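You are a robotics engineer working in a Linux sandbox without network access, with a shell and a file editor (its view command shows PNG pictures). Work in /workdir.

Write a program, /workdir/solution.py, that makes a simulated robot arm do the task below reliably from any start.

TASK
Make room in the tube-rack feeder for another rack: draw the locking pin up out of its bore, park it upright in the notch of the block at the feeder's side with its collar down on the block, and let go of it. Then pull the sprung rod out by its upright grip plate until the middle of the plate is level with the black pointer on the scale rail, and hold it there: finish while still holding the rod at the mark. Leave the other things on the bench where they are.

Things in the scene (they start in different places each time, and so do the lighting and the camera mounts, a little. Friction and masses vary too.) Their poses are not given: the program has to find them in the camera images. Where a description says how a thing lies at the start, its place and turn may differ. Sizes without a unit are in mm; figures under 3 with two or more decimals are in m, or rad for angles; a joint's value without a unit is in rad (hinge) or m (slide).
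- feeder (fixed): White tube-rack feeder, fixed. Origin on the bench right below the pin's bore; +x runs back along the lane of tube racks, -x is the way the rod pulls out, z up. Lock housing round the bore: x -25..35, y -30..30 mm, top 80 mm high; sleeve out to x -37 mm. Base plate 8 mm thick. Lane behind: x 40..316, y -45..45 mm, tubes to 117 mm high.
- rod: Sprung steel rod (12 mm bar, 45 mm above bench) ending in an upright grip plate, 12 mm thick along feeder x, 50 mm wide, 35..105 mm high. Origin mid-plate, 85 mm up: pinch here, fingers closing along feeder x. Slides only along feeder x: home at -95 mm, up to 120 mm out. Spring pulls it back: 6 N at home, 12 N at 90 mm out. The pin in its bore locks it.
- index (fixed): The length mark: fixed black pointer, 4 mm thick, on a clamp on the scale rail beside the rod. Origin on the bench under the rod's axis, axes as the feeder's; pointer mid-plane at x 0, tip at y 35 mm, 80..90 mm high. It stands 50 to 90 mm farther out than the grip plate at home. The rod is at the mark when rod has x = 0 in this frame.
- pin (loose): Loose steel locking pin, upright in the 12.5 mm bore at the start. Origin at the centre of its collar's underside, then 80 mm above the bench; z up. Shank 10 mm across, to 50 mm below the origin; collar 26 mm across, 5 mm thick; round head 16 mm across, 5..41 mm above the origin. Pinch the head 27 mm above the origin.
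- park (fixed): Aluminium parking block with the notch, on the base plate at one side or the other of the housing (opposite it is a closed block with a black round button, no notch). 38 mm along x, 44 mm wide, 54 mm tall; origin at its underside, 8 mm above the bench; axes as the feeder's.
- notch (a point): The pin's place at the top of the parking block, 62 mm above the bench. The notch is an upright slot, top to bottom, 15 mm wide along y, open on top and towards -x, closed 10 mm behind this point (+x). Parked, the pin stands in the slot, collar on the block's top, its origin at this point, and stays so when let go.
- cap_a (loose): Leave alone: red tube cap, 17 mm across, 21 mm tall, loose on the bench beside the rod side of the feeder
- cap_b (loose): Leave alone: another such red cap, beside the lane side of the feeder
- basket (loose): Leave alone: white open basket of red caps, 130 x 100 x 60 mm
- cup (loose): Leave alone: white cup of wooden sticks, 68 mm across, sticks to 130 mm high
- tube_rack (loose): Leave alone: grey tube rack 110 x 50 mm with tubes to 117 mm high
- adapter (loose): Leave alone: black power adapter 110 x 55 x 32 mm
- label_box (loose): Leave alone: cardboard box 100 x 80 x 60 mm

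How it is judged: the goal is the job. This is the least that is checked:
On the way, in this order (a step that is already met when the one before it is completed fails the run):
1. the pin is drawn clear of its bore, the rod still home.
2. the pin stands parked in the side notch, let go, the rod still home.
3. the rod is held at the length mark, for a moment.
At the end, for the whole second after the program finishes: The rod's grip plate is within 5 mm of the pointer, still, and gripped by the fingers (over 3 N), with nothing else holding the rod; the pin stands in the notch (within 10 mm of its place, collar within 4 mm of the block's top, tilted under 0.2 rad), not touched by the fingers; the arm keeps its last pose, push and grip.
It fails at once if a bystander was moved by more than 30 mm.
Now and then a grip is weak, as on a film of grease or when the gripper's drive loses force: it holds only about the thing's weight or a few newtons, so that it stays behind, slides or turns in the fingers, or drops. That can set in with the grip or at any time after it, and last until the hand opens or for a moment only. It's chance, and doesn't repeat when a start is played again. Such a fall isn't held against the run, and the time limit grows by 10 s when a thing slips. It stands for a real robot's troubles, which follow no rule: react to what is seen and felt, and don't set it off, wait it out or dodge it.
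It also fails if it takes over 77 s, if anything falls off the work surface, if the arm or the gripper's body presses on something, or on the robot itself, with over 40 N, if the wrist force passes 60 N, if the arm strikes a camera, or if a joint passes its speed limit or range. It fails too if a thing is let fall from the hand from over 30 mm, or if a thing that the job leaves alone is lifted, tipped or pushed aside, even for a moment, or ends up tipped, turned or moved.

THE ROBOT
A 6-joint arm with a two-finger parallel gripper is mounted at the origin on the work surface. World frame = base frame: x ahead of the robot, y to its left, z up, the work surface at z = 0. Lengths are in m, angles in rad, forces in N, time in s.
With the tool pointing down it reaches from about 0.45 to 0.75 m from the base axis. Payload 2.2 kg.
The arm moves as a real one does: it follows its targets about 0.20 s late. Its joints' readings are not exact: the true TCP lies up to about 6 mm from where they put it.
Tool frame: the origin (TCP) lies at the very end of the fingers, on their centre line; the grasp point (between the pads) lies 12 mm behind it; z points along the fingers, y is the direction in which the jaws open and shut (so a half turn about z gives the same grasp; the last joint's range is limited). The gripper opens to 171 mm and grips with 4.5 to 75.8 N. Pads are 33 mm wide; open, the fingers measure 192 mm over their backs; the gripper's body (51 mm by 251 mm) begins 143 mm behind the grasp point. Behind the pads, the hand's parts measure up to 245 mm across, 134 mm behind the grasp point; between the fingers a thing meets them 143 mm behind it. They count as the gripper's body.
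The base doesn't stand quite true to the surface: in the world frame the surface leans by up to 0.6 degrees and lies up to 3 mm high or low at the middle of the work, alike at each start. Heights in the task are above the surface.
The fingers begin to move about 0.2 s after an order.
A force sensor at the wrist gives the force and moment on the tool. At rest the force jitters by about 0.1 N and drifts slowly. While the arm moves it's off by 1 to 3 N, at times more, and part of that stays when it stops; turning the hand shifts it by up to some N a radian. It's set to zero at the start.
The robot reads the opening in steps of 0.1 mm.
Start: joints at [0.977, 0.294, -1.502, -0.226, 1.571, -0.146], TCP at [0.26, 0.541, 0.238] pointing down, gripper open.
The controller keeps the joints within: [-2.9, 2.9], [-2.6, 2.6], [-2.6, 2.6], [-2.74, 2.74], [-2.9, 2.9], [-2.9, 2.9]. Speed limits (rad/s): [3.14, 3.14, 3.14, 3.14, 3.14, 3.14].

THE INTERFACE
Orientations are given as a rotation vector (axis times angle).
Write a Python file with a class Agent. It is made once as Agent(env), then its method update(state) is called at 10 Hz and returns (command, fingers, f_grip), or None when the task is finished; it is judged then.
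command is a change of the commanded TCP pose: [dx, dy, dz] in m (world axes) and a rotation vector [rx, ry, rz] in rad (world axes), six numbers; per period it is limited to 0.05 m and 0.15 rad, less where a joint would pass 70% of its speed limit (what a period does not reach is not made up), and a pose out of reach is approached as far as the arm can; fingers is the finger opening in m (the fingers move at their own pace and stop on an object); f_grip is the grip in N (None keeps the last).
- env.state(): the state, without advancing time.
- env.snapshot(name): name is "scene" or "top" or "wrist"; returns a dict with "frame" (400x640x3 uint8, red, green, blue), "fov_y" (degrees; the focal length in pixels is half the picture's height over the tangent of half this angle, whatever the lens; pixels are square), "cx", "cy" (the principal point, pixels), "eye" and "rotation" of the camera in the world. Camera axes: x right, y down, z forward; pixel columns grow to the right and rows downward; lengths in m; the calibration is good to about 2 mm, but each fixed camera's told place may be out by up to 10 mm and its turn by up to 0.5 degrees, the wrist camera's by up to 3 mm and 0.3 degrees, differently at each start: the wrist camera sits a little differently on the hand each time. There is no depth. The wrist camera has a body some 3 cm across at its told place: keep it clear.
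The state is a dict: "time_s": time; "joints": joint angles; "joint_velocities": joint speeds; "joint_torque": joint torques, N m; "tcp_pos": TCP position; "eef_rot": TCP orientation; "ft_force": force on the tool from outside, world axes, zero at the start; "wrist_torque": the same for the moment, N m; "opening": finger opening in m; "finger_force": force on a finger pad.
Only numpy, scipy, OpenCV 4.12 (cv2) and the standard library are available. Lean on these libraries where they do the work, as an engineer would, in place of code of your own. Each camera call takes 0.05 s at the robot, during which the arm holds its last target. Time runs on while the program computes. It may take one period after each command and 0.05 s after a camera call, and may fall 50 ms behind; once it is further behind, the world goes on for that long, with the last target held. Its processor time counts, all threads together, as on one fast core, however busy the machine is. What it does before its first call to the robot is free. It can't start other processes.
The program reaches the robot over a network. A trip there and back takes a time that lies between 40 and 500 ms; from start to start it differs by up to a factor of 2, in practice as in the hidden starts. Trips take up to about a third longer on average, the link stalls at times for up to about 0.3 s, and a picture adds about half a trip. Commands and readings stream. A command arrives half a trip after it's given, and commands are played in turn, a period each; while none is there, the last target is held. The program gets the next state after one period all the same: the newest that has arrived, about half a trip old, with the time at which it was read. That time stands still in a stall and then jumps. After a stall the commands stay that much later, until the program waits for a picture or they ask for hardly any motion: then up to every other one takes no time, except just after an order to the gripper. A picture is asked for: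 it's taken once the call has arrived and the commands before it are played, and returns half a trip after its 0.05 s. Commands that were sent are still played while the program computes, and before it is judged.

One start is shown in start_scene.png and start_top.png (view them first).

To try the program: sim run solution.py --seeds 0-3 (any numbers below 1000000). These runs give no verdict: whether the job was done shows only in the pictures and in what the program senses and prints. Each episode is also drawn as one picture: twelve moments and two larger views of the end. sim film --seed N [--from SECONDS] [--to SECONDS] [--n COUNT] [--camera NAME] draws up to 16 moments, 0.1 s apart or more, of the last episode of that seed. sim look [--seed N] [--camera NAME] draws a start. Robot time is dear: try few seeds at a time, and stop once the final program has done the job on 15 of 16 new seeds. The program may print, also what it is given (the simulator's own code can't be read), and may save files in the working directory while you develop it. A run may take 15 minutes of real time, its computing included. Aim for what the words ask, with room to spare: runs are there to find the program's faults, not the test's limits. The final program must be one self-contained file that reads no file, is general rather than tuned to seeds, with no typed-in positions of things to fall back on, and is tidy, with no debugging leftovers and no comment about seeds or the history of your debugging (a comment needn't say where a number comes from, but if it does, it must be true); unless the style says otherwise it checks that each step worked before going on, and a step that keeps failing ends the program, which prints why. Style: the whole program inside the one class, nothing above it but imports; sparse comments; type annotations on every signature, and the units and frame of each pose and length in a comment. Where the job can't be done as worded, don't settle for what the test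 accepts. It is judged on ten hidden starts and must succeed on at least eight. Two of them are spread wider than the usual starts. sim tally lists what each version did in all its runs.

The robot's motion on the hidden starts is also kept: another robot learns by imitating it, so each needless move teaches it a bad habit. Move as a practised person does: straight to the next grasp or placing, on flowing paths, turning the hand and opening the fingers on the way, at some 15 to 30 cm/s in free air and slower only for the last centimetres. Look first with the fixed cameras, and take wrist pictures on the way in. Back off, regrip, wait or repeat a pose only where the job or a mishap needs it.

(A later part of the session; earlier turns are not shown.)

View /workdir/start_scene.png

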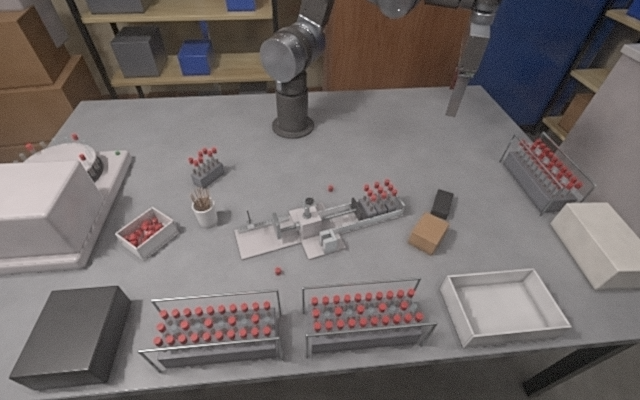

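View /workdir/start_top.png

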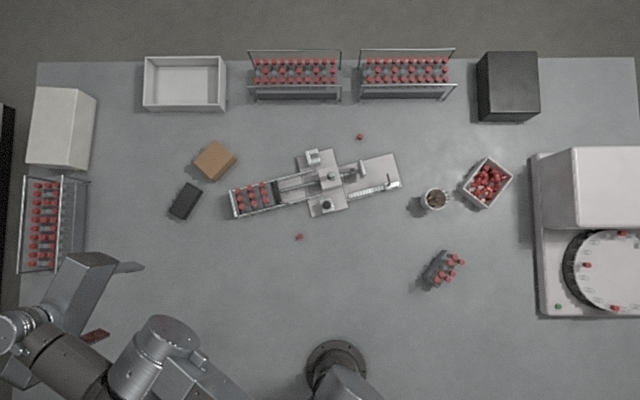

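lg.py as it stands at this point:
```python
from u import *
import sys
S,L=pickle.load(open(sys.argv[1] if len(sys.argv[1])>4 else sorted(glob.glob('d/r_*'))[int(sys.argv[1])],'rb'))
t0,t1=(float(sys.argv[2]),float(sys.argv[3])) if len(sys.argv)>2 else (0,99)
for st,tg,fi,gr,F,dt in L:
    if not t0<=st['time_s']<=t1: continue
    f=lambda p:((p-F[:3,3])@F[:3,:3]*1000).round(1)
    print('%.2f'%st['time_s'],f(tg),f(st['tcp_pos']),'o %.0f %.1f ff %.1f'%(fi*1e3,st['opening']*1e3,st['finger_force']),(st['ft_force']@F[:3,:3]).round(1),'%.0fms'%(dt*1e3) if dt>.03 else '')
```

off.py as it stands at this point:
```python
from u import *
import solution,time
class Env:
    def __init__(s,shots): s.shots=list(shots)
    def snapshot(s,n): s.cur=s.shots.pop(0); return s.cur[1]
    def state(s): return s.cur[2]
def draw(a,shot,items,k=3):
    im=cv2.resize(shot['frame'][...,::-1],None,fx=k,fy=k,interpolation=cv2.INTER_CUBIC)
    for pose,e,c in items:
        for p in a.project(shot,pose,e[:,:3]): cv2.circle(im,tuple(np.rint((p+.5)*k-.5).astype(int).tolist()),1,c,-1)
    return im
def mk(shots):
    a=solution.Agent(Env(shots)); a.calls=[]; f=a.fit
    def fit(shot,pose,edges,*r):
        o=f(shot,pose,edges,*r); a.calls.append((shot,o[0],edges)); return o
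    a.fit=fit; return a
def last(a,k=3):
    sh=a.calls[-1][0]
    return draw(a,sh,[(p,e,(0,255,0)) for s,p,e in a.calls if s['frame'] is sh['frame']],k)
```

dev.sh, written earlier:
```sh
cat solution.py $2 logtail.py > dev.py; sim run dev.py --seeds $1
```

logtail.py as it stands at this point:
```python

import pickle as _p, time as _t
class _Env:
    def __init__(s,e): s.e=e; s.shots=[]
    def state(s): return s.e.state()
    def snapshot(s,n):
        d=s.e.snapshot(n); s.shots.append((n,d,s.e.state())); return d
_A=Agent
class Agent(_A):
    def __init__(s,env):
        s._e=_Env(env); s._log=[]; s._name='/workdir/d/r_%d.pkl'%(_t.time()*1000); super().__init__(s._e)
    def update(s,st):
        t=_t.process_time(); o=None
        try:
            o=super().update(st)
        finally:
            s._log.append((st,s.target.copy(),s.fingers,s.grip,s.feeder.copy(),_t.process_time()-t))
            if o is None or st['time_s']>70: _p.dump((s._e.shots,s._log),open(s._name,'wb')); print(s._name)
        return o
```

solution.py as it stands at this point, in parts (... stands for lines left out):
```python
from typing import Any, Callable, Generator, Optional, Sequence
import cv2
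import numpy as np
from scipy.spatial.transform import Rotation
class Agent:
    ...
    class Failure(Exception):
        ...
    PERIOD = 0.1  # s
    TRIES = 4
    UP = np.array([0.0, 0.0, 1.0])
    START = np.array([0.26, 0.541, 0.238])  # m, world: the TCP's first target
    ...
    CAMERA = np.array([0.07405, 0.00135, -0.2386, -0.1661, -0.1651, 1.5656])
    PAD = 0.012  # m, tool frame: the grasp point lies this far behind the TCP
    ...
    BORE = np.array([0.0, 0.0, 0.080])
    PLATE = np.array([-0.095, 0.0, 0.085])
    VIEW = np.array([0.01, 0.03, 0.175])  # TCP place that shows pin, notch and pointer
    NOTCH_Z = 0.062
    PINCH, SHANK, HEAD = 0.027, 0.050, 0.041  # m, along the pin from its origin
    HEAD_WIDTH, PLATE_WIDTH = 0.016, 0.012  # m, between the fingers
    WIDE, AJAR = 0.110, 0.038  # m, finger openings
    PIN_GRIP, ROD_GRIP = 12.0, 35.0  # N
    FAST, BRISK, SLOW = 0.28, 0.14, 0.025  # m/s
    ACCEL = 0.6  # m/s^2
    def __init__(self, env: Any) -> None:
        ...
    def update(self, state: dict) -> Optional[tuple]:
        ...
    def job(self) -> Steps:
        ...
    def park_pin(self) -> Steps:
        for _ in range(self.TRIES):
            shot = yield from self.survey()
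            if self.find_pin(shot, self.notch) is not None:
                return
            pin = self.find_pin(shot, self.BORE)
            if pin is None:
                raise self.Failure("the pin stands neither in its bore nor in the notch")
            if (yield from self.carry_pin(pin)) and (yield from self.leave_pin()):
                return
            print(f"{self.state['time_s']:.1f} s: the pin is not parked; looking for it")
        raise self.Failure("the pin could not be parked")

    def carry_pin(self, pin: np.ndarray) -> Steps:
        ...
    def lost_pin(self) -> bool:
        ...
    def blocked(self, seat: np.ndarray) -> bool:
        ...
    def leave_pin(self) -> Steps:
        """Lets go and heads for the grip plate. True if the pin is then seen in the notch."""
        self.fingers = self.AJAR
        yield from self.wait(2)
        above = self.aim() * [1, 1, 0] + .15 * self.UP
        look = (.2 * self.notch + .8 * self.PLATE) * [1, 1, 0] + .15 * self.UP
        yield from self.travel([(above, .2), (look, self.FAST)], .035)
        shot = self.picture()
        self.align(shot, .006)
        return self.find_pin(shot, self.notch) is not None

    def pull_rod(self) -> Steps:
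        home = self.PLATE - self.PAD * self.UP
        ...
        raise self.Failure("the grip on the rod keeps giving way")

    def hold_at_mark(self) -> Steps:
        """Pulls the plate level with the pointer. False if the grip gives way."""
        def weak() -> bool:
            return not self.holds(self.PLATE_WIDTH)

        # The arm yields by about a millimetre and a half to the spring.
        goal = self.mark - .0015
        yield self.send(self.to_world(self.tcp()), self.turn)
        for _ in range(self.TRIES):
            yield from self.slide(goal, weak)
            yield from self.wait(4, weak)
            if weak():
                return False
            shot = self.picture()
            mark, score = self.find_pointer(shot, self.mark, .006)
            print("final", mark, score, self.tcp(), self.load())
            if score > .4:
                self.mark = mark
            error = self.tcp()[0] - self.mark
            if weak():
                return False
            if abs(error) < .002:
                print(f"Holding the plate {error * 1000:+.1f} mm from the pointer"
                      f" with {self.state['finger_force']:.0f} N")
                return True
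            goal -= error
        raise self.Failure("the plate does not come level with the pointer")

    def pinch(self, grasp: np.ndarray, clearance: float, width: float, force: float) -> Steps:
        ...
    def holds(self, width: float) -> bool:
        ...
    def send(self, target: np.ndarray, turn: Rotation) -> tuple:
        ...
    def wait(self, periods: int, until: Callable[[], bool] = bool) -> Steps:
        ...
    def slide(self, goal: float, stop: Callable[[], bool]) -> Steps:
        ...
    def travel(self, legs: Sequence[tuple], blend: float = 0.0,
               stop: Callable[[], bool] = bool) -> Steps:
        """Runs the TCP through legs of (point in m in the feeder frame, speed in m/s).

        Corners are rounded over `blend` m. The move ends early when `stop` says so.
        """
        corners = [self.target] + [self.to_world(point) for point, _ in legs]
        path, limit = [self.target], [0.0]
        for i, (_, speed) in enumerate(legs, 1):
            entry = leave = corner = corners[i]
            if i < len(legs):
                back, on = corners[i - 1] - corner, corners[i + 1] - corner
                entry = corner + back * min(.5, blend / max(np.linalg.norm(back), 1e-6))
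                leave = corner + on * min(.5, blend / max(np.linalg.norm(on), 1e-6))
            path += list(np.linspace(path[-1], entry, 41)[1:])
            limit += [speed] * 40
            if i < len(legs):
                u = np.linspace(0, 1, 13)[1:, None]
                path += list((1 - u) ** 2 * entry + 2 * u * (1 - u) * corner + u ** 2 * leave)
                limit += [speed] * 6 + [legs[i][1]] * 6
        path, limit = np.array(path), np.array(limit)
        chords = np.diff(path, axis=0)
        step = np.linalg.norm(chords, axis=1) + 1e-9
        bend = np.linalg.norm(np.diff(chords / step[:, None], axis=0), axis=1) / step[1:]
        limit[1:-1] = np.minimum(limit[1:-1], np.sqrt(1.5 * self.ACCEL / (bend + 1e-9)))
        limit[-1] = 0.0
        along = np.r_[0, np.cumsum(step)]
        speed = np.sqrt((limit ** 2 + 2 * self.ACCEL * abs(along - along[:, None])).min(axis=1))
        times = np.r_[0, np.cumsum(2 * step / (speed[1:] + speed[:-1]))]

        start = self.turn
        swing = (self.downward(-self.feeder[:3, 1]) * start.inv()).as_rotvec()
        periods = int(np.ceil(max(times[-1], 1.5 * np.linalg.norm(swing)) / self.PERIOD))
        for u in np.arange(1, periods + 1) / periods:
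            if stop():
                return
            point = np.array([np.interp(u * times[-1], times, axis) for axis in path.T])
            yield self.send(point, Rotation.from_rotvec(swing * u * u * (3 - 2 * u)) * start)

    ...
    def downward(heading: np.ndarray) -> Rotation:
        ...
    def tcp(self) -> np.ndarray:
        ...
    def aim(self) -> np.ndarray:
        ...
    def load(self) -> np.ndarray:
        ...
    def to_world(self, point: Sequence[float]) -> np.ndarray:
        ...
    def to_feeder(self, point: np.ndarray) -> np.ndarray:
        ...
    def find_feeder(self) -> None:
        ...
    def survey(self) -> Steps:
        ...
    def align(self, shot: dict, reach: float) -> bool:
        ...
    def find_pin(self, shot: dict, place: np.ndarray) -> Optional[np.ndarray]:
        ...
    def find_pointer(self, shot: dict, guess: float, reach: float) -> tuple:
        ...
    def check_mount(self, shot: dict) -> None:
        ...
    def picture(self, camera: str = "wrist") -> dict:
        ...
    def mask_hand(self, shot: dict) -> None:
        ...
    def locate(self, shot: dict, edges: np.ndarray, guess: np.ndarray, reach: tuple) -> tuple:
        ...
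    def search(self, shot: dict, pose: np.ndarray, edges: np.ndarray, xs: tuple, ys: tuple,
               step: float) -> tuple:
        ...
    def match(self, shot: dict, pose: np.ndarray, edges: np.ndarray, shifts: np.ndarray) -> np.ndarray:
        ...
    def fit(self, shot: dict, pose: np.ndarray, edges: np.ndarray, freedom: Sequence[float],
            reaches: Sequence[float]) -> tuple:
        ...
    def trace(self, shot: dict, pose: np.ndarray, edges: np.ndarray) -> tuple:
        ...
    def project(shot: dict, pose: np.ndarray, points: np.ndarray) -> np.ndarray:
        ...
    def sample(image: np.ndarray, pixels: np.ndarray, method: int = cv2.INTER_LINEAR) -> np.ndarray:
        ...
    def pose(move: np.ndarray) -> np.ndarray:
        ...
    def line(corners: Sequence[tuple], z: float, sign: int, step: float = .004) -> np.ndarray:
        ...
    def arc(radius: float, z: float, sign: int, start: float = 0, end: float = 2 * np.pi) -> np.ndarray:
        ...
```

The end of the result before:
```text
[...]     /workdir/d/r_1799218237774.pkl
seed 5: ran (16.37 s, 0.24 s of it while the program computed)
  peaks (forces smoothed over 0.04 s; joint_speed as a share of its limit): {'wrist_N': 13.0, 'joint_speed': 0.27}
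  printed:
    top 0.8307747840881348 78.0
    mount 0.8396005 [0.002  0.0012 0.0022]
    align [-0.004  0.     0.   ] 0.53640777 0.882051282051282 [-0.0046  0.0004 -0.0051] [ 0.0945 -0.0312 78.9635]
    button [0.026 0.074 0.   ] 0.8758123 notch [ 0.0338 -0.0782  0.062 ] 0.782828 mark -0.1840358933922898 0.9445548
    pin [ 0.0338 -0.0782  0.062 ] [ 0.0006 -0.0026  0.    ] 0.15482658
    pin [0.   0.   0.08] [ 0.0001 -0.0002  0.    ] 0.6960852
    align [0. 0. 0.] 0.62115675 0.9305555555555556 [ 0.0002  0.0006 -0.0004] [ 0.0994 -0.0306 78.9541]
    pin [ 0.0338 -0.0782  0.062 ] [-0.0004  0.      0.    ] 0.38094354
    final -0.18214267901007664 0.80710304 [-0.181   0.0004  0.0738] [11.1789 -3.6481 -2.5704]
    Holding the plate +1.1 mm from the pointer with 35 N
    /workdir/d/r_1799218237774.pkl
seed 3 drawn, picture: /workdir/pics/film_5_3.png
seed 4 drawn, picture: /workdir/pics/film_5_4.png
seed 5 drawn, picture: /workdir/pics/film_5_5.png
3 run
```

```bash
cd /workdir; sed -i "s|s._name='/workdir/d/r_%d.pkl'%(_t.time()\*1000); ||; s|if o is None or st\['time_s'\]>70: _p.dump((s._e.shots,s._log),open(s._name,'wb')); print(s._name)|if o is None or st['time_s']>70: n='/workdir/d/r_%d_%d.pkl'%(_t.time(),s._e.shots[0][1]['frame'].sum()%9973); _p.dump((s._e.shots,s._log),open(n,'wb')); print(n)|" logtail.py; python3 lg.py -1 2.5 99; python3 -c "
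from off import *
S,L=pickle.load(open(sorted(glob.glob('d/r_*'))[-1],'rb'))
cv2.imwrite('m.png',cv2.resize(np.vstack([S[1][1]['frame'],S[2][1]['frame']])[...,::-1],None,fx=2,fy=2,interpolation=cv2.INTER_CUBIC))"
```

View /workdir/m.png

```text
2.50 [ 40.9  64.9 180. ] [138.  172.5 199. ] o 110 110.0 ff 0.0 [ 0.3 -0.4 -0.5] 
2.62 [ 27.6  49.8 177.9] [114.9 147.4 194.6] o 110 110.0 ff 0.0 [1.5 0.7 1.5] 
2.73 [ 18.6  39.7 176.4] [ 95.  125.6 190.9] o 110 110.0 ff 0.0 [2.6 0.1 0.4] 
2.83 [ 14.3  34.9 175.7] [ 78.4 106.7 188.4] o 110 110.0 ff 0.0 [2.1 0.4 0.7] 
2.93 [ 10.  30. 175.] [ 59.1  85.1 185.1] o 110 110.0 ff 0.0 [3.4 1.4 1.1] 
3.01 [ 12.2  34.5 180.3] [ 50.3  77.4 190.3] o 38 110.0 ff 0.0 [ 3.1  0.4 -0.8] 61ms
3.52 [ 10.4  29.3 173.5] [ 13.9  37.8 183.4] o 38 110.0 ff 0.0 [ 2.4  0.2 -0. ] 
3.63 [  7.3  20.6 162.2] [ 13.4  37.1 183.4] o 38 110.0 ff 0.0 [ 2.8  0.1 -0.1] 
3.72 [  3.2   9.3 147.4] [ 13.2  36.6 183.3] o 38 110.0 ff 0.0 [2.8 0.2 0.4] 
3.83 [  0.7   2.2 134.6] [ 12.7  34.8 182.1] o 38 109.6 ff 0.0 [2.4 0.7 0.8] 
3.92 [ -0.1  -0.1 125.9] [ 11.5  32.1 178.3] o 38 101.2 ff 0.0 [ 2.2  1.3 -0.6] 
3.97 [ -0.2  -0.3 122.6] [ 10.8  30.2 175.5] o 38 95.2 ff 0.0 [ 1.8  1.1 -0.3] 
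3.97 [ -0.2  -0.3 119.8] [ 10.8  30.2 175.5] o 38 95.2 ff 0.0 [ 1.8  1.1 -0.3] 
4.21 [ -0.2  -0.3 111.9] [  3.9  11.6 149.7] o 38 64.8 ff 0.0 [ 2.2 -1.  -0.5] 
4.33 [ -0.2  -0.3 104.7] [  0.9   7.2 137.1] o 38 49.9 ff 0.0 [ 1.7 -0.  -2.6] 
4.40 [-0.2 -0.3 97.9] [  0.8   3.9 135.2] o 38 41.3 ff 0.0 [2.2 0.6 0.3] 
4.50 [-0.2 -0.3 95. ] [  0.5   0.2 131.7] o 38 38.4 ff 0.0 [ 2.3 -0.1  0. ] 
4.62 [-0.2 -0.3 95. ] [ -0.   -0.1 125.7] o 0 38.1 ff 0.0 [ 2.8  0.4 -0.7] 
4.72 [-0.2 -0.3 95. ] [  0.   -1.  121.3] o 0 38.0 ff 0.0 [ 2.5 -0.3  0.4] 
4.83 [-0.2 -0.3 95. ] [ -0.1  -0.8 114.6] o 0 38.0 ff 0.0 [ 2.4 -0.4  1.5] 
4.92 [-0.2 -0.3 95. ] [ -0.3  -0.2 106.9] o 0 38.0 ff 0.0 [2.7 0.5 0.1] 
5.02 [-0.2 -0.3 95. ] [ -0.5   0.2 100.9] o 0 38.0 ff 0.0 [ 2.4  0.2 -0.8] 
5.12 [-0.2 -0.3 95. ] [-0.5  0.3 97. ] o 0 38.0 ff 0.0 [ 2.7  0.5 -1. ] 
5.22 [-0.2 -0.3 95. ] [-0.4 -0.3 96.4] o 0 34.5 ff 0.0 [ 2.6  0.1 -0.3] 
5.32 [-0.2 -0.3 95. ] [-0.3 -0.6 96.3] o 0 24.3 ff 0.0 [2.4 0.3 0.2] 
5.41 [-0.2 -0.3 98. ] [-0.3 -0.6 96.2] o 0 15.6 ff 12.0 [2.5 0.7 0.8] 
5.53 [ -0.2  -0.3 106.7] [-0.3 -0.7 96.2] o 0 15.6 ff 12.0 [2.4 0.9 1.7] 
5.62 [ -0.2  -0.3 121.3] [-0.2 -0.7 96.2] o 0 15.6 ff 12.0 [2.4 1.1 2.6] 
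5.72 [ -0.2  -0.3 140.6] [-0.3 -0.7 96.1] o 0 15.6 ff 12.0 [2.3 1.2 3.5] 
5.83 [ -0.2  -0.3 159.4] [-0.3 -0.6 96.2] o 0 15.6 ff 12.0 [ 2.6 -0.8  2.8] 
5.90 [  0.5   0.9 172.7] [-0.5  1.2 96.5] o 0 15.6 ff 12.0 [ 3.2 -2.7 -2.9] 
5.99 [  4.1   7.5 179.2] [ -0.5   1.4 102.3] o 0 15.6 ff 12.0 [ 3.  -2.7 -2.1] 
6.12 [ 11.   20.4 180. ] [ -0.5   1.2 118.8] o 0 15.6 ff 12.0 [ 2.1 -0.3 -2.8] 
6.21 [ 20.8  38.6 180. ] [ -0.5   1.  132.6] o 0 15.6 ff 12.0 [ 3.8 -0.2 -1.4] 
6.32 [ 30.6  56.7 180. ] [ -0.3   0.3 151.9] o 0 15.6 ff 12.0 [ 1.7  0.7 -0.4] 
6.42 [ 37.6  69.7 179.4] [  0.2   1.4 166.3] o 0 15.6 ff 12.0 [ 1.8 -1.2 -0.3] 
6.53 [ 41.4  76.8 173.5] [  3.8   7.7 175.5] o 0 15.6 ff 12.0 [ 2.2 -1.3 -0.2] 
6.63 [ 42.3  78.3 162.9] [ 11.   20.8 178.9] o 0 15.6 ff 12.0 [ 2.1 -0.7 -0.8] 
6.72 [ 42.3  78.3 149.4] [ 18.   34.5 179.4] o 0 15.6 ff 12.0 [ 2.7  0.2 -0.8] 
6.81 [ 42.3  78.3 137.9] [ 26.1  49.7 179.8] o 0 15.6 ff 12.0 [ 3.2  2.4 -2.3] 
6.91 [ 42.3  78.3 132.3] [ 33.7  62.5 179.8] o 0 15.6 ff 12.0 [4.1 0.3 0.3] 
6.98 [ 42.3  78.3 129.7] [ 37.7  69.3 177.3] o 0 15.6 ff 12.0 [ 3.5 -0.3  0.2] 
7.13 [ 42.3  78.3 127.2] [ 41.2  75.6 164.8] o 0 15.6 ff 12.0 [ 2.6 -0.1 -0.7] 
7.22 [ 42.3  78.3 125.2] [ 41.6  77.4 153.7] o 0 15.6 ff 12.0 [ 1.8  0.6 -1.1] 
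7.33 [ 42.3  78.3 123.9] [ 41.5  78.8 142.6] o 0 15.6 ff 12.0 [ 2.9 -0.6 -0.9] 
7.42 [ 42.3  78.3 122.6] [ 41.5  79.2 136.1] o 0 15.6 ff 12.0 [ 2.7  0.6 -1.8] 
7.53 [ 42.3  78.3 120.1] [ 42.   78.3 132.1] o 0 15.6 ff 12.0 [ 2.6  0.3 -0.8] 
7.62 [ 42.3  78.3 117.7] [ 42.1  78.1 129.7] o 0 15.6 ff 12.0 [ 2.4  0.5 -0.5] 
7.72 [ 42.3  78.3 115.2] [ 42.1  78.2 127.2] o 0 15.6 ff 12.0 [ 2.3  0.2 -0.8] 
7.81 [ 42.3  78.3 111.3] [ 42.1  78.2 125.6] o 0 15.6 ff 12.0 [ 2.4 -0.2 -1.3] 
7.88 [ 42.3  78.3 103.7] [ 42.2  78.1 124.5] o 0 15.6 ff 12.0 [ 2.9 -0.8 -0.6] 
8.03 [42.3 78.3 95.8] [ 42.1  78.2 121.4] o 0 15.6 ff 12.0 [ 2.7  0.4 -0.5] 
8.12 [42.3 78.3 88. ] [ 42.1  78.3 118.8] o 0 15.6 ff 12.0 [ 2.2  0.1 -1.1] 
8.22 [42.3 78.3 84. ] [ 42.2  78.2 116.1] o 0 15.6 ff 12.0 [ 2.6 -0.  -0.5] 
8.30 [42.3 78.3 81.6] [ 42.3  77.8 113.4] o 0 15.6 ff 12.0 [3.1 0.3 0.3] 
8.38 [42.3 78.3 79.1] [ 42.3  77.8 108.5] o 0 15.6 ff 12.0 [ 2.1  1.3 -0.6] 
8.52 [42.3 78.3 77.2] [42.  78.4 98.2] o 0 15.6 ff 12.0 [ 1.6  1.7 -1.2] 
8.62 [42.3 78.3 77.2] [41.9 78.9 90.5] o 0 15.6 ff 12.0 [ 1.5  0.5 -1.6] 
8.72 [42.3 78.3 77.2] [41.9 78.8 85.9] o 0 15.6 ff 12.0 [ 2.6  0.4 -1.1] 
8.82 [42.3 78.3 77.2] [42.1 78.3 83.4] o 0 15.6 ff 12.0 [ 2.4  0.4 -0.8] 
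8.93 [42.3 78.3 77.2] [42.2 78.2 80.8] o 0 15.6 ff 12.0 [ 2.6  0.3 -0.4] 
9.03 [42.3 78.3 77.2] [42.  78.5 78.8] o 38 15.6 ff 12.0 [ 2.4  0.4 -1.1] 
9.12 [42.3 78.3 77.2] [42.1 78.3 78.3] o 38 15.6 ff 12.0 [1.8 0.3 0.1] 
9.23 [42.3 78.3 79.9] [42.2 78.  78.3] o 38 15.6 ff 12.0 [2.2 0.3 0.4] 
9.32 [42.3 78.3 88.2] [42.2 78.  78.2] o 38 15.6 ff 12.0 [2.2 0.7 1.1] 
9.43 [ 42.3  78.3 102. ] [42.2 77.9 78.3] o 38 15.6 ff 12.0 [2.2 1.1 2.1] 
9.50 [ 42.1  78.2 120.5] [42.2 78.  78.1] o 38 17.1 ff 0.0 [2.3 0.1 0.5] 
9.62 [ 37.8  75.7 136.6] [42.  78.6 77.8] o 38 30.4 ff 0.0 [ 2.6 -0.4  0.6] 
9.72 [ 28.3  70.3 146.3] [41.4 80.6 78.8] o 38 36.8 ff 0.0 [ 2.5  0.8 -0.9] 
9.82 [ 12.6  61.4 150. ] [41.5 80.  86.5] o 38 37.8 ff 0.0 [ 1.7 -0.2 -0.9] 
9.93 [ -7.7  49.8 150. ] [ 41.7  79.4 100.1] o 38 38.0 ff 0.0 [ 1.6 -0.2 -0.5] 
10.00 [-29.2  37.6 150. ] [ 41.7  78.7 112. ] o 38 38.0 ff 0.0 [2.  0.5 0.7] 
10.12 [-46.  28. 150.] [ 37.6  74.8 131.8] o 38 38.0 ff 0.0 [3.8 0.9 1.1] 
10.22 [-57.9  21.2 150. ] [ 30.   70.1 141.9] o 38 38.0 ff 0.0 [4.8 0.9 1.7] 
10.31 [-65.1  17.1 150. ] [ 17.8  63.2 147.4] o 38 38.0 ff 0.0 [3.  0.5 0.2] 
10.42 [-67.5  15.7 150. ] [ -1.6  52.9 149.7] o 38 38.0 ff 0.0 [ 3.2  1.8 -1. ] 
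10.53 [-69.9  13.6 148.5] [-22.8  39.9 151.1] o 38 38.0 ff 0.0 [ 1.7  1.1 -1.6] 
11.01 [-75.3  10.6 143. ] [-66.6  15.7 150.8] o 38 38.0 ff 0.0 [2.6 0.5 0.1] 
11.09 [-84.3   5.8 133.7] [-67.3  15.3 150.8] o 38 38.0 ff 0.0 [2.5 0.3 0.2] 
11.18 [-92.1   1.5 120.9] [-67.7  15.  150.8] o 38 38.0 ff 0.0 [2.4 0.4 0.2] 
11.29 [-94.7   0.2 110.9] [-68.9  14.4 149.8] o 38 38.0 ff 0.0 [ 2.9  1.2 -0.3] 
11.39 [-95.    0.  106.6] [-72.1  11.1 147.8] o 38 38.0 ff 0.0 [3.1 1.4 0.6] 
11.51 [-95.    0.  103.8] [-79.7   7.3 139.5] o 38 38.0 ff 0.0 [ 3.7 -0.2 -0.3] 
11.61 [-95.   -0.   98.3] [-87.    4.2 128.5] o 38 38.0 ff 0.0 [ 1.9  0.7 -0.2] 
11.71 [-95.    0.   89.1] [-92.    2.4 117.6] o 38 38.0 ff 0.0 [ 2.8  0.1 -0.6] 
11.80 [-95.   -0.   82.3] [-94.1   1.8 110.7] o 38 38.0 ff 0.0 [ 2.2 -0.3 -0.8] 
11.91 [-95.   -0.   75.8] [-94.8   0.3 107. ] o 38 38.0 ff 0.0 [1.7 0.7 0.7] 
12.01 [-95.  -0.  73.] [-94.9  -0.8 103.3] o 38 38.0 ff 0.0 [1.6 0.  1.2] 
12.11 [-95.  -0.  73.] [-95.   -0.6  96.2] o 0 38.0 ff 0.0 [ 2.1 -0.1 -0. ] 
12.20 [-95.  -0.  73.] [-95.1   0.2  88.6] o 0 38.0 ff 0.0 [ 2.8  0.4 -0.4] 
12.29 [-95.  -0.  73.] [-95.1   0.3  82.2] o 0 38.0 ff 0.0 [ 2.4  0.8 -0.8] 
12.41 [-95.  -0.  73.] [-95.2   0.6  76.3] o 0 38.0 ff 0.0 [ 2.2  0.4 -0.6] 
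12.51 [-95.  -0.  73.] [-95.2   0.3  74.5] o 0 37.8 ff 0.0 [ 2.2  0.2 -0.2] 
12.61 [-95.  -0.  73.] [-95.2  -0.2  74.4] o 0 29.2 ff 0.0 [ 2.6  0.4 -0. ] 
12.69 [-95.  -0.  73.] [-95.2  -0.2  74.2] o 0 19.0 ff 0.0 [2.6 0.3 0.1] 
12.81 [-94.9  -0.2  74.1] [-94.9  -0.2  74.1] o 0 12.0 ff 35.0 [2.2 2.4 3.2] 
12.89 [-96.8  -0.2  74.1] [-95.   -0.2  74.1] o 0 12.0 ff 35.0 [2.2 3.4 4.5] 
13.01 [-102.    -0.2   74.1] [-94.9  -0.2  74.1] o 0 12.0 ff 35.0 [2.  5.1 6.9] 
13.10 [-109.7   -0.2   74.2] [-94.9  -0.3  74.1] o 0 12.0 ff 35.0 [2.  5.2 6.9] 
13.21 [-118.9   -0.1   74.2] [-94.9  -0.2  74.1] o 0 12.0 ff 35.0 [2.6 4.5 6.6] 
13.31 [-129.    -0.1   74.2] [-94.9  -0.2  74.1] o 0 12.0 ff 35.0 [6.4 1.  1.5] 
13.42 [-139.1   -0.2   74.2] [-97.3  -0.2  74.1] o 0 12.0 ff 35.0 [10.1 -2.7 -3.4] 
13.50 [-148.4   -0.2   74.2] [-102.    -0.1   74.1] o 0 12.0 ff 35.1 [ 9.7 -4.2 -5.1] 
13.61 [-156.    -0.2   74.1] [-109.9   -0.    74.1] o 0 12.0 ff 35.1 [11.  -3.6 -5.3] 
13.70 [-161.2   -0.2   74.1] [-117.9    0.    74. ] o 0 12.0 ff 35.1 [11.3 -2.3 -3.5] 
13.81 [-163.1   -0.2   74.1] [-127.8    0.1   74. ] o 0 12.0 ff 35.1 [10.8 -1.8 -2.4] 
13.91 [-163.1   -0.2   74.1] [-137.     0.2   73.9] o 0 12.0 ff 35.1 [12.1  0.5 -1. ] 
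14.00 [-163.1   -0.2   74.1] [-144.5    0.3   73.9] o 0 12.0 ff 35.1 [12.5  1.9  1.4] 
14.11 [-163.1   -0.2   74.1] [-151.6    0.4   73.8] o 0 12.0 ff 35.1 [13.3  1.9  1.8] 
14.21 [-163.1   -0.2   74.1] [-155.7    0.4   73.8] o 0 12.0 ff 35.1 [12.3  2.6  2.4] 
14.31 [-163.1   -0.2   74.1] [-157.5    0.4   73.8] o 0 12.0 ff 35.1 [12.9  2.9  1.8]
```

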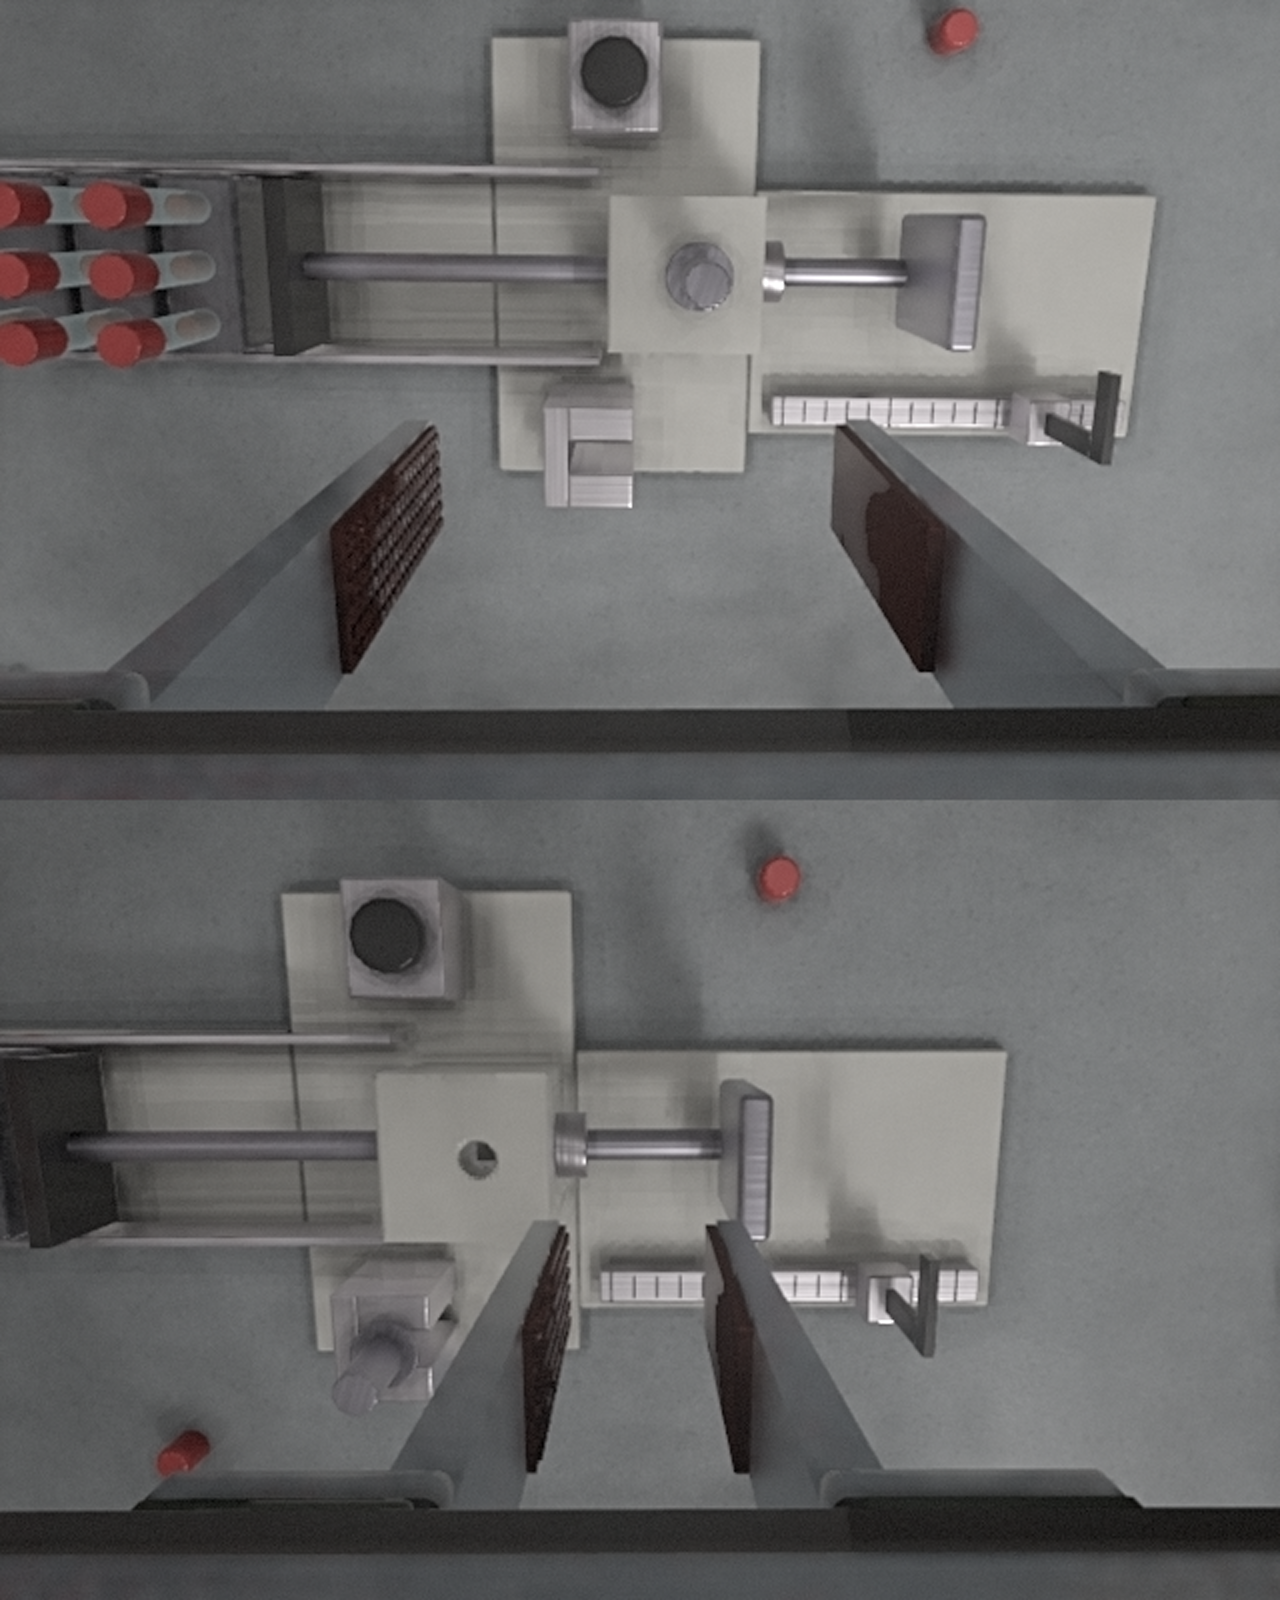

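```bash
cd /workdir; python3 - <<'E'
s=open('solution.py').read()
def rep(a,b):
    global s
    assert s.count(a)==1,a; s=s.replace(a,b)
rep('''        path, limit = np.array(path), np.array(limit)
''','''        keep = np.r_[True, np.linalg.norm(np.diff(path, axis=0), axis=1) > 1e-7]
        if keep.sum() < 3:
            return
        path, limit = np.array(path)[keep], np.array(limit)[keep]
''')
rep("np.linalg.norm(chords, axis=1) + 1e-9","np.linalg.norm(chords, axis=1)")
open('solution.py','w').write(s)
E
cat > ev.py <<'E'
from off import *
import sys,io,contextlib
def drain(g):
    try:
        while 1: next(g)
    except StopIteration as e: return e.value
def replay(f):
    S,L=pickle.load(open(f,'rb')); a=mk(S); a.state=S[1][2]
    with contextlib.redirect_stdout(io.StringIO()):
        a.find_feeder(); a.state=S[1][2]; sh=drain(a.survey())
    return a,sh,S,L
if __name__=='__main__':
  for f in sorted(glob.glob('d/r_*')):
    a,sh,S,L=replay(f); print(f,a.mark,a.mount)
    while a.env.shots:
        s=a.picture(); print('  ',a.to_feeder(s['tool'][:3,3]),a.find_pointer(s,a.mark,.006))
    g=s['frame'][...,1].astype(float)
    print(np.round(g[325:338,305:335].mean(0)).astype(int)); print(np.round(g[285:300,300:340].mean(0)).astype(int))
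    print(a.project(s,s['tool'],np.array([[0,0,-.032],[-.04,0,-.017]])))
E
python3 ev.py
```

```text
d/r_1799218018478.pkl -0.17383588258843372 [0.0009 0.0011 0.0009]
   [-0.0004  0.0006  0.0971] (np.float64(-0.17352286845250636), np.float32(0.9390111))
   [0.0365 0.0788 0.146 ] (np.float64(-0.1729595091632183), np.float32(0.89862055))
   [0.0369 0.0799 0.0745] (np.float64(-0.17983588258843367), np.float32(0.0))
   [-0.1709  0.0012  0.0744] (np.float64(-0.172139912422765), np.float32(0.6682157))
[147 125 126 133 122 121 129 127  93  55  58  59  59  58  50  80 125 116 117 118 120 125 121  95  56  54  56  58  58  57]
[ 18  22  75 110  95 134 209 231 164 122 116 125 120 117 116 117 116 114 112 117 122 113  91  76  69  70  85  98  77  19  19  20  23  21  18  22  37  52  52
  68]
[[313.9463 260.6718]
 [314.5064 321.2418]]
d/r_1799218237774.pkl -0.16157667510631984 [-0.0008 -0.001  -0.0019]
   [-0.0563  0.0224  0.1506] (np.float64(-0.1611148072452356), np.float32(0.83929336))
   [-0.1579  0.0016  0.0735] (np.float64(-0.159947112363144), np.float32(0.8062825))
[127 123 115 100 118 150 155 148 157 167 162 156 157 124  38  50  53  53  50  45 111 159 161 172 173 169 182 174  97  19]
[ 24  27  25  22  20  22  55  91  82  67  66  71  81  85  82  87  90  89  88  90  94  97  95  97 107 103  77  65  70  89  93  46  16  21  24  27  26  28  27
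  27]
[[318.3011 255.4668]
 [318.4416 315.947 ]]
```

```bash
cd /workdir; python3 - <<'E'
s=open('solution.py').read()
def rep(a,b):
    global s
    assert s.count(a)==1,a; s=s.replace(a,b)
rep('''            if self.find_pin(shot, self.notch) is not None:
                return
            pin = self.find_pin(shot, self.BORE)
            if pin is None:
''','''            pin = self.find_pin(shot, self.BORE)
            if pin is None and self.find_pin(shot, self.notch) is not None:
                return
            if pin is None:
''')
rep('''        self.align(shot, .006)
''','''        self.align(shot, .006)
        mark, score = self.find_pointer(shot, self.mark, .004)
        if score > .6:
            self.mark = mark
''')
rep('''        # The arm yields by about a millimetre and a half to the spring.
        goal = self.mark - .0015''','''        goal = self.mark - .003  # the arm yields by about this much to the spring''')
open('solution.py','w').write(s)
E
sh dev.sh 10-15
```

```text
seed 10: ran (15.37 s, 0.25 s of it while the program computed)
  peaks (forces smoothed over 0.04 s; joint_speed as a share of its limit): {'wrist_N': 14.42, 'joint_speed': 0.19}
  printed:
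    top 0.854310154914856 72.0
    mount 0.89222324 [-0.0019 -0.0014  0.0024]
    align [-0.004  0.     0.   ] 0.44686955 0.8512820512820513 [-0.0049  0.0006 -0.0064] [ 0.1617 -0.1946 72.9014]
    button [ 0.036 -0.076  0.   ] 0.93486905 notch [0.0337 0.0779 0.062 ] 0.75280386 mark -0.1653102834921902 0.9492234
    pin [0.   0.   0.08] [-0.0001 -0.0005  0.    ] 0.4792961
    align [0. 0. 0.] 0.6039575 0.8614457831325302 [ 0.0004  0.0008 -0.    ] [ 0.1707 -0.1944 72.89  ]
    pin [0.0337 0.0779 0.062 ] [-0.0006  0.0012 -0.    ] 0.57550335
    final -0.1644666697137407 0.652749 [-0.1634  0.0004  0.0737] [11.2196  6.7184  7.0853]
    Holding the plate +1.0 mm from the pointer with 35 N
    /workdir/d/r_1799218325_7573.pkl
seed 11: ran (16.09 s, 0.25 s of it while the program computed)
  peaks (forces smoothed over 0.04 s; joint_speed as a share of its limit): {'wrist_N': 12.35, 'joint_speed': 0.19}
  printed:
    top 0.7615538835525513 66.0
    mount 0.9012919 [-0.0021  0.0019  0.0012]
    align [-0.002 -0.008  0.   ] 0.31059492 0.7794871794871795 [-0.0015 -0.0085 -0.0074] [ 0.1758 -0.0045 67.1782]
    button [ 0.038 -0.076  0.   ] 0.9397744 notch [0.0442 0.0778 0.062 ] 0.74968725 mark -0.17991031743479738 0.9605493
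    pin [0.   0.   0.08] [ 0.0009 -0.0003  0.    ] 0.4524245
    align [0. 0. 0.] 0.4686591 0.7093023255813954 [ 0.0004  0.0008 -0.0004] [ 0.1769 -0.0064 67.2842]
    pin [0.0442 0.0778 0.062 ] [-0.002  -0.0009  0.    ] 0.3888689
    final -0.1768387206060901 0.6039088 [-0.1774  0.0002  0.0738] [11.9298 -2.1691 -1.9738]
    Holding the plate -0.5 mm from the pointer with 35 N
    /workdir/d/r_1799218326_7704.pkl
seed 12: ran (14.62 s, 0.2 s of it while the program computed)
  peaks (forces smoothed over 0.04 s; joint_speed as a share of its limit): {'wrist_N': 18.32, 'joint_speed': 0.21}
  printed:
    top 0.8949034214019775 72.0
    mount 0.8419692 [ 0.0008  0.0002 -0.0012]
    align [-0.01  0.    0.  ] 0.5862545 0.9128205128205128 [-0.0103  0.0008 -0.0052] [-0.0445 -0.1786 74.1827]
    button [ 0.028 -0.078  0.   ] 0.9133976 notch [0.0432 0.0783 0.062 ] 0.69829595 mark -0.17167847438622255 0.97881734
    pin [0.   0.   0.08] [ 0.0006 -0.0005 -0.    ] 0.575478
    align [0. 0. 0.] 0.5336013 0.8117647058823529 [ 0.0003  0.0008 -0.0002] [-0.0396 -0.175  74.1169]
    pin [0.0432 0.0783 0.062 ] [0.001 0.    0.   ] 0.37038767
    final -0.17026148239442335 0.72512037 [-0.1702  0.0004  0.0741] [12.1154 -1.7697 -2.7502]
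    Holding the plate +0.1 mm from the pointer with 35 N
    /workdir/d/r_1799218327_3931.pkl
seed 13: ran (15.75 s, 0.25 s of it while the program computed)
  peaks (forces smoothed over 0.04 s; joint_speed as a share of its limit): {'wrist_N': 13.12, 'joint_speed': 0.21}
  printed:
    top 0.7289102077484131 78.0
    mount 0.87027 [ 0.0002  0.0025 -0.0013]
    align [-0.012  0.008  0.   ] 0.46034637 0.8923076923076924 [-0.0128  0.0087 -0.0068] [ 0.0818  0.0358 77.9908]
    button [ 0.026 -0.076  0.   ] 0.7851894 notch [0.0437 0.0787 0.062 ] 0.72943515 mark -0.18317924485719017 0.9476575
    pin [0.   0.   0.08] [-0.0003 -0.0004  0.    ] 0.41297767
    align [0.    0.002 0.   ] 0.5127 0.8994082840236687 [ 0.0008  0.001  -0.0007] [ 0.087   0.0495 77.9317]
    pin [0.0437 0.0787 0.062 ] [-0.001   0.0005 -0.    ] 0.42209333
    final -0.18113134053261704 0.6604812 [-0.1803  0.0003  0.0735] [11.4739 -3.2245 -3.4032]
    Holding the plate +0.8 mm from the pointer with 35 N
    /workdir/d/r_1799218325_1323.pkl
seed 14: ran (15.42 s, 0.18 s of it while the program computed)
  peaks (forces smoothed over 0.04 s; joint_speed as a share of its limit): {'wrist_N': 17.35, 'joint_speed': 0.21}
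  printed:
    top 0.8482897877693176 105.00000000000001
    mount 0.787943 [-0.0013  0.0011  0.0004]
    align [-0.012  0.002  0.   ] 0.61687666 0.8358974358974359 [-0.0117  0.0027 -0.0056] [ -0.1129  -0.2021 105.3935]
    button [ 0.038 -0.078  0.   ] 0.8688616 notch [0.034  0.0783 0.062 ] 0.5027417 mark -0.16030533255064225 0.95945823
    pin [0.   0.   0.08] [ 0.0003 -0.0006 -0.    ] 0.53548956
    align [0. 0. 0.] 0.5497711 0.8035714285714286 [ 0.0006  0.0007 -0.0001] [ -0.1144  -0.1997 105.3849]
    pin [0.034  0.0783 0.062 ] [-0.0003  0.0012 -0.    ] 0.42068043
    final -0.15912638036943194 0.62077934 [-0.159   0.      0.0739] [11.7871  9.4406  9.7294]
    Holding the plate +0.1 mm from the pointer with 35 N
    /workdir/d/r_1799218336_1323.pkl
seed 15: ran (15.98 s, 0.27 s of it while the program computed)
  peaks (forces smoothed over 0.04 s; joint_speed as a share of its limit): {'wrist_N': 12.11, 'joint_speed': 0.17}
  printed:
    top 0.8166420459747314 66.0
    mount 0.7775882 [-0.0001 -0.0023 -0.0012]
    align [-0.01  -0.002  0.   ] 0.4599646 0.8102564102564103 [-0.0095 -0.0005 -0.0058] [-0.012  -0.124  67.9254]
    button [ 0.036 -0.076  0.   ] 0.86950445 notch [0.0342 0.0771 0.062 ] 0.7437502 mark -0.16280525912833543 0.9609888
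    pin [0.   0.   0.08] [-0.0005 -0.0004  0.    ] 0.37254122
    align [0. 0. 0.] 0.53411835 0.7125748502994012 [-0.0001  0.0009 -0.0001] [-0.0055 -0.126  67.9896]
    pin [0.0342 0.0771 0.062 ] [-0.0015 -0.0009  0.    ] 0.29178503
    final -0.16079294933014202 0.6338675 [-0.1598  0.0002  0.0741] [11.6255 -1.265   0.2173]
    Holding the plate +1.0 mm from the pointer with 35 N
    /workdir/d/r_1799218337_2362.pkl
seed 10 drawn, picture: /workdir/pics/film_11_10.png
seed 11 drawn, picture: /workdir/pics/film_11_11.png
seed 12 drawn, picture: /workdir/pics/film_11_12.png
seed 13 drawn, picture: /workdir/pics/film_11_13.png
seed 14 drawn, picture: /workdir/pics/film_11_14.png
seed 15 drawn, picture: /workdir/pics/film_11_15.png
6 run
```

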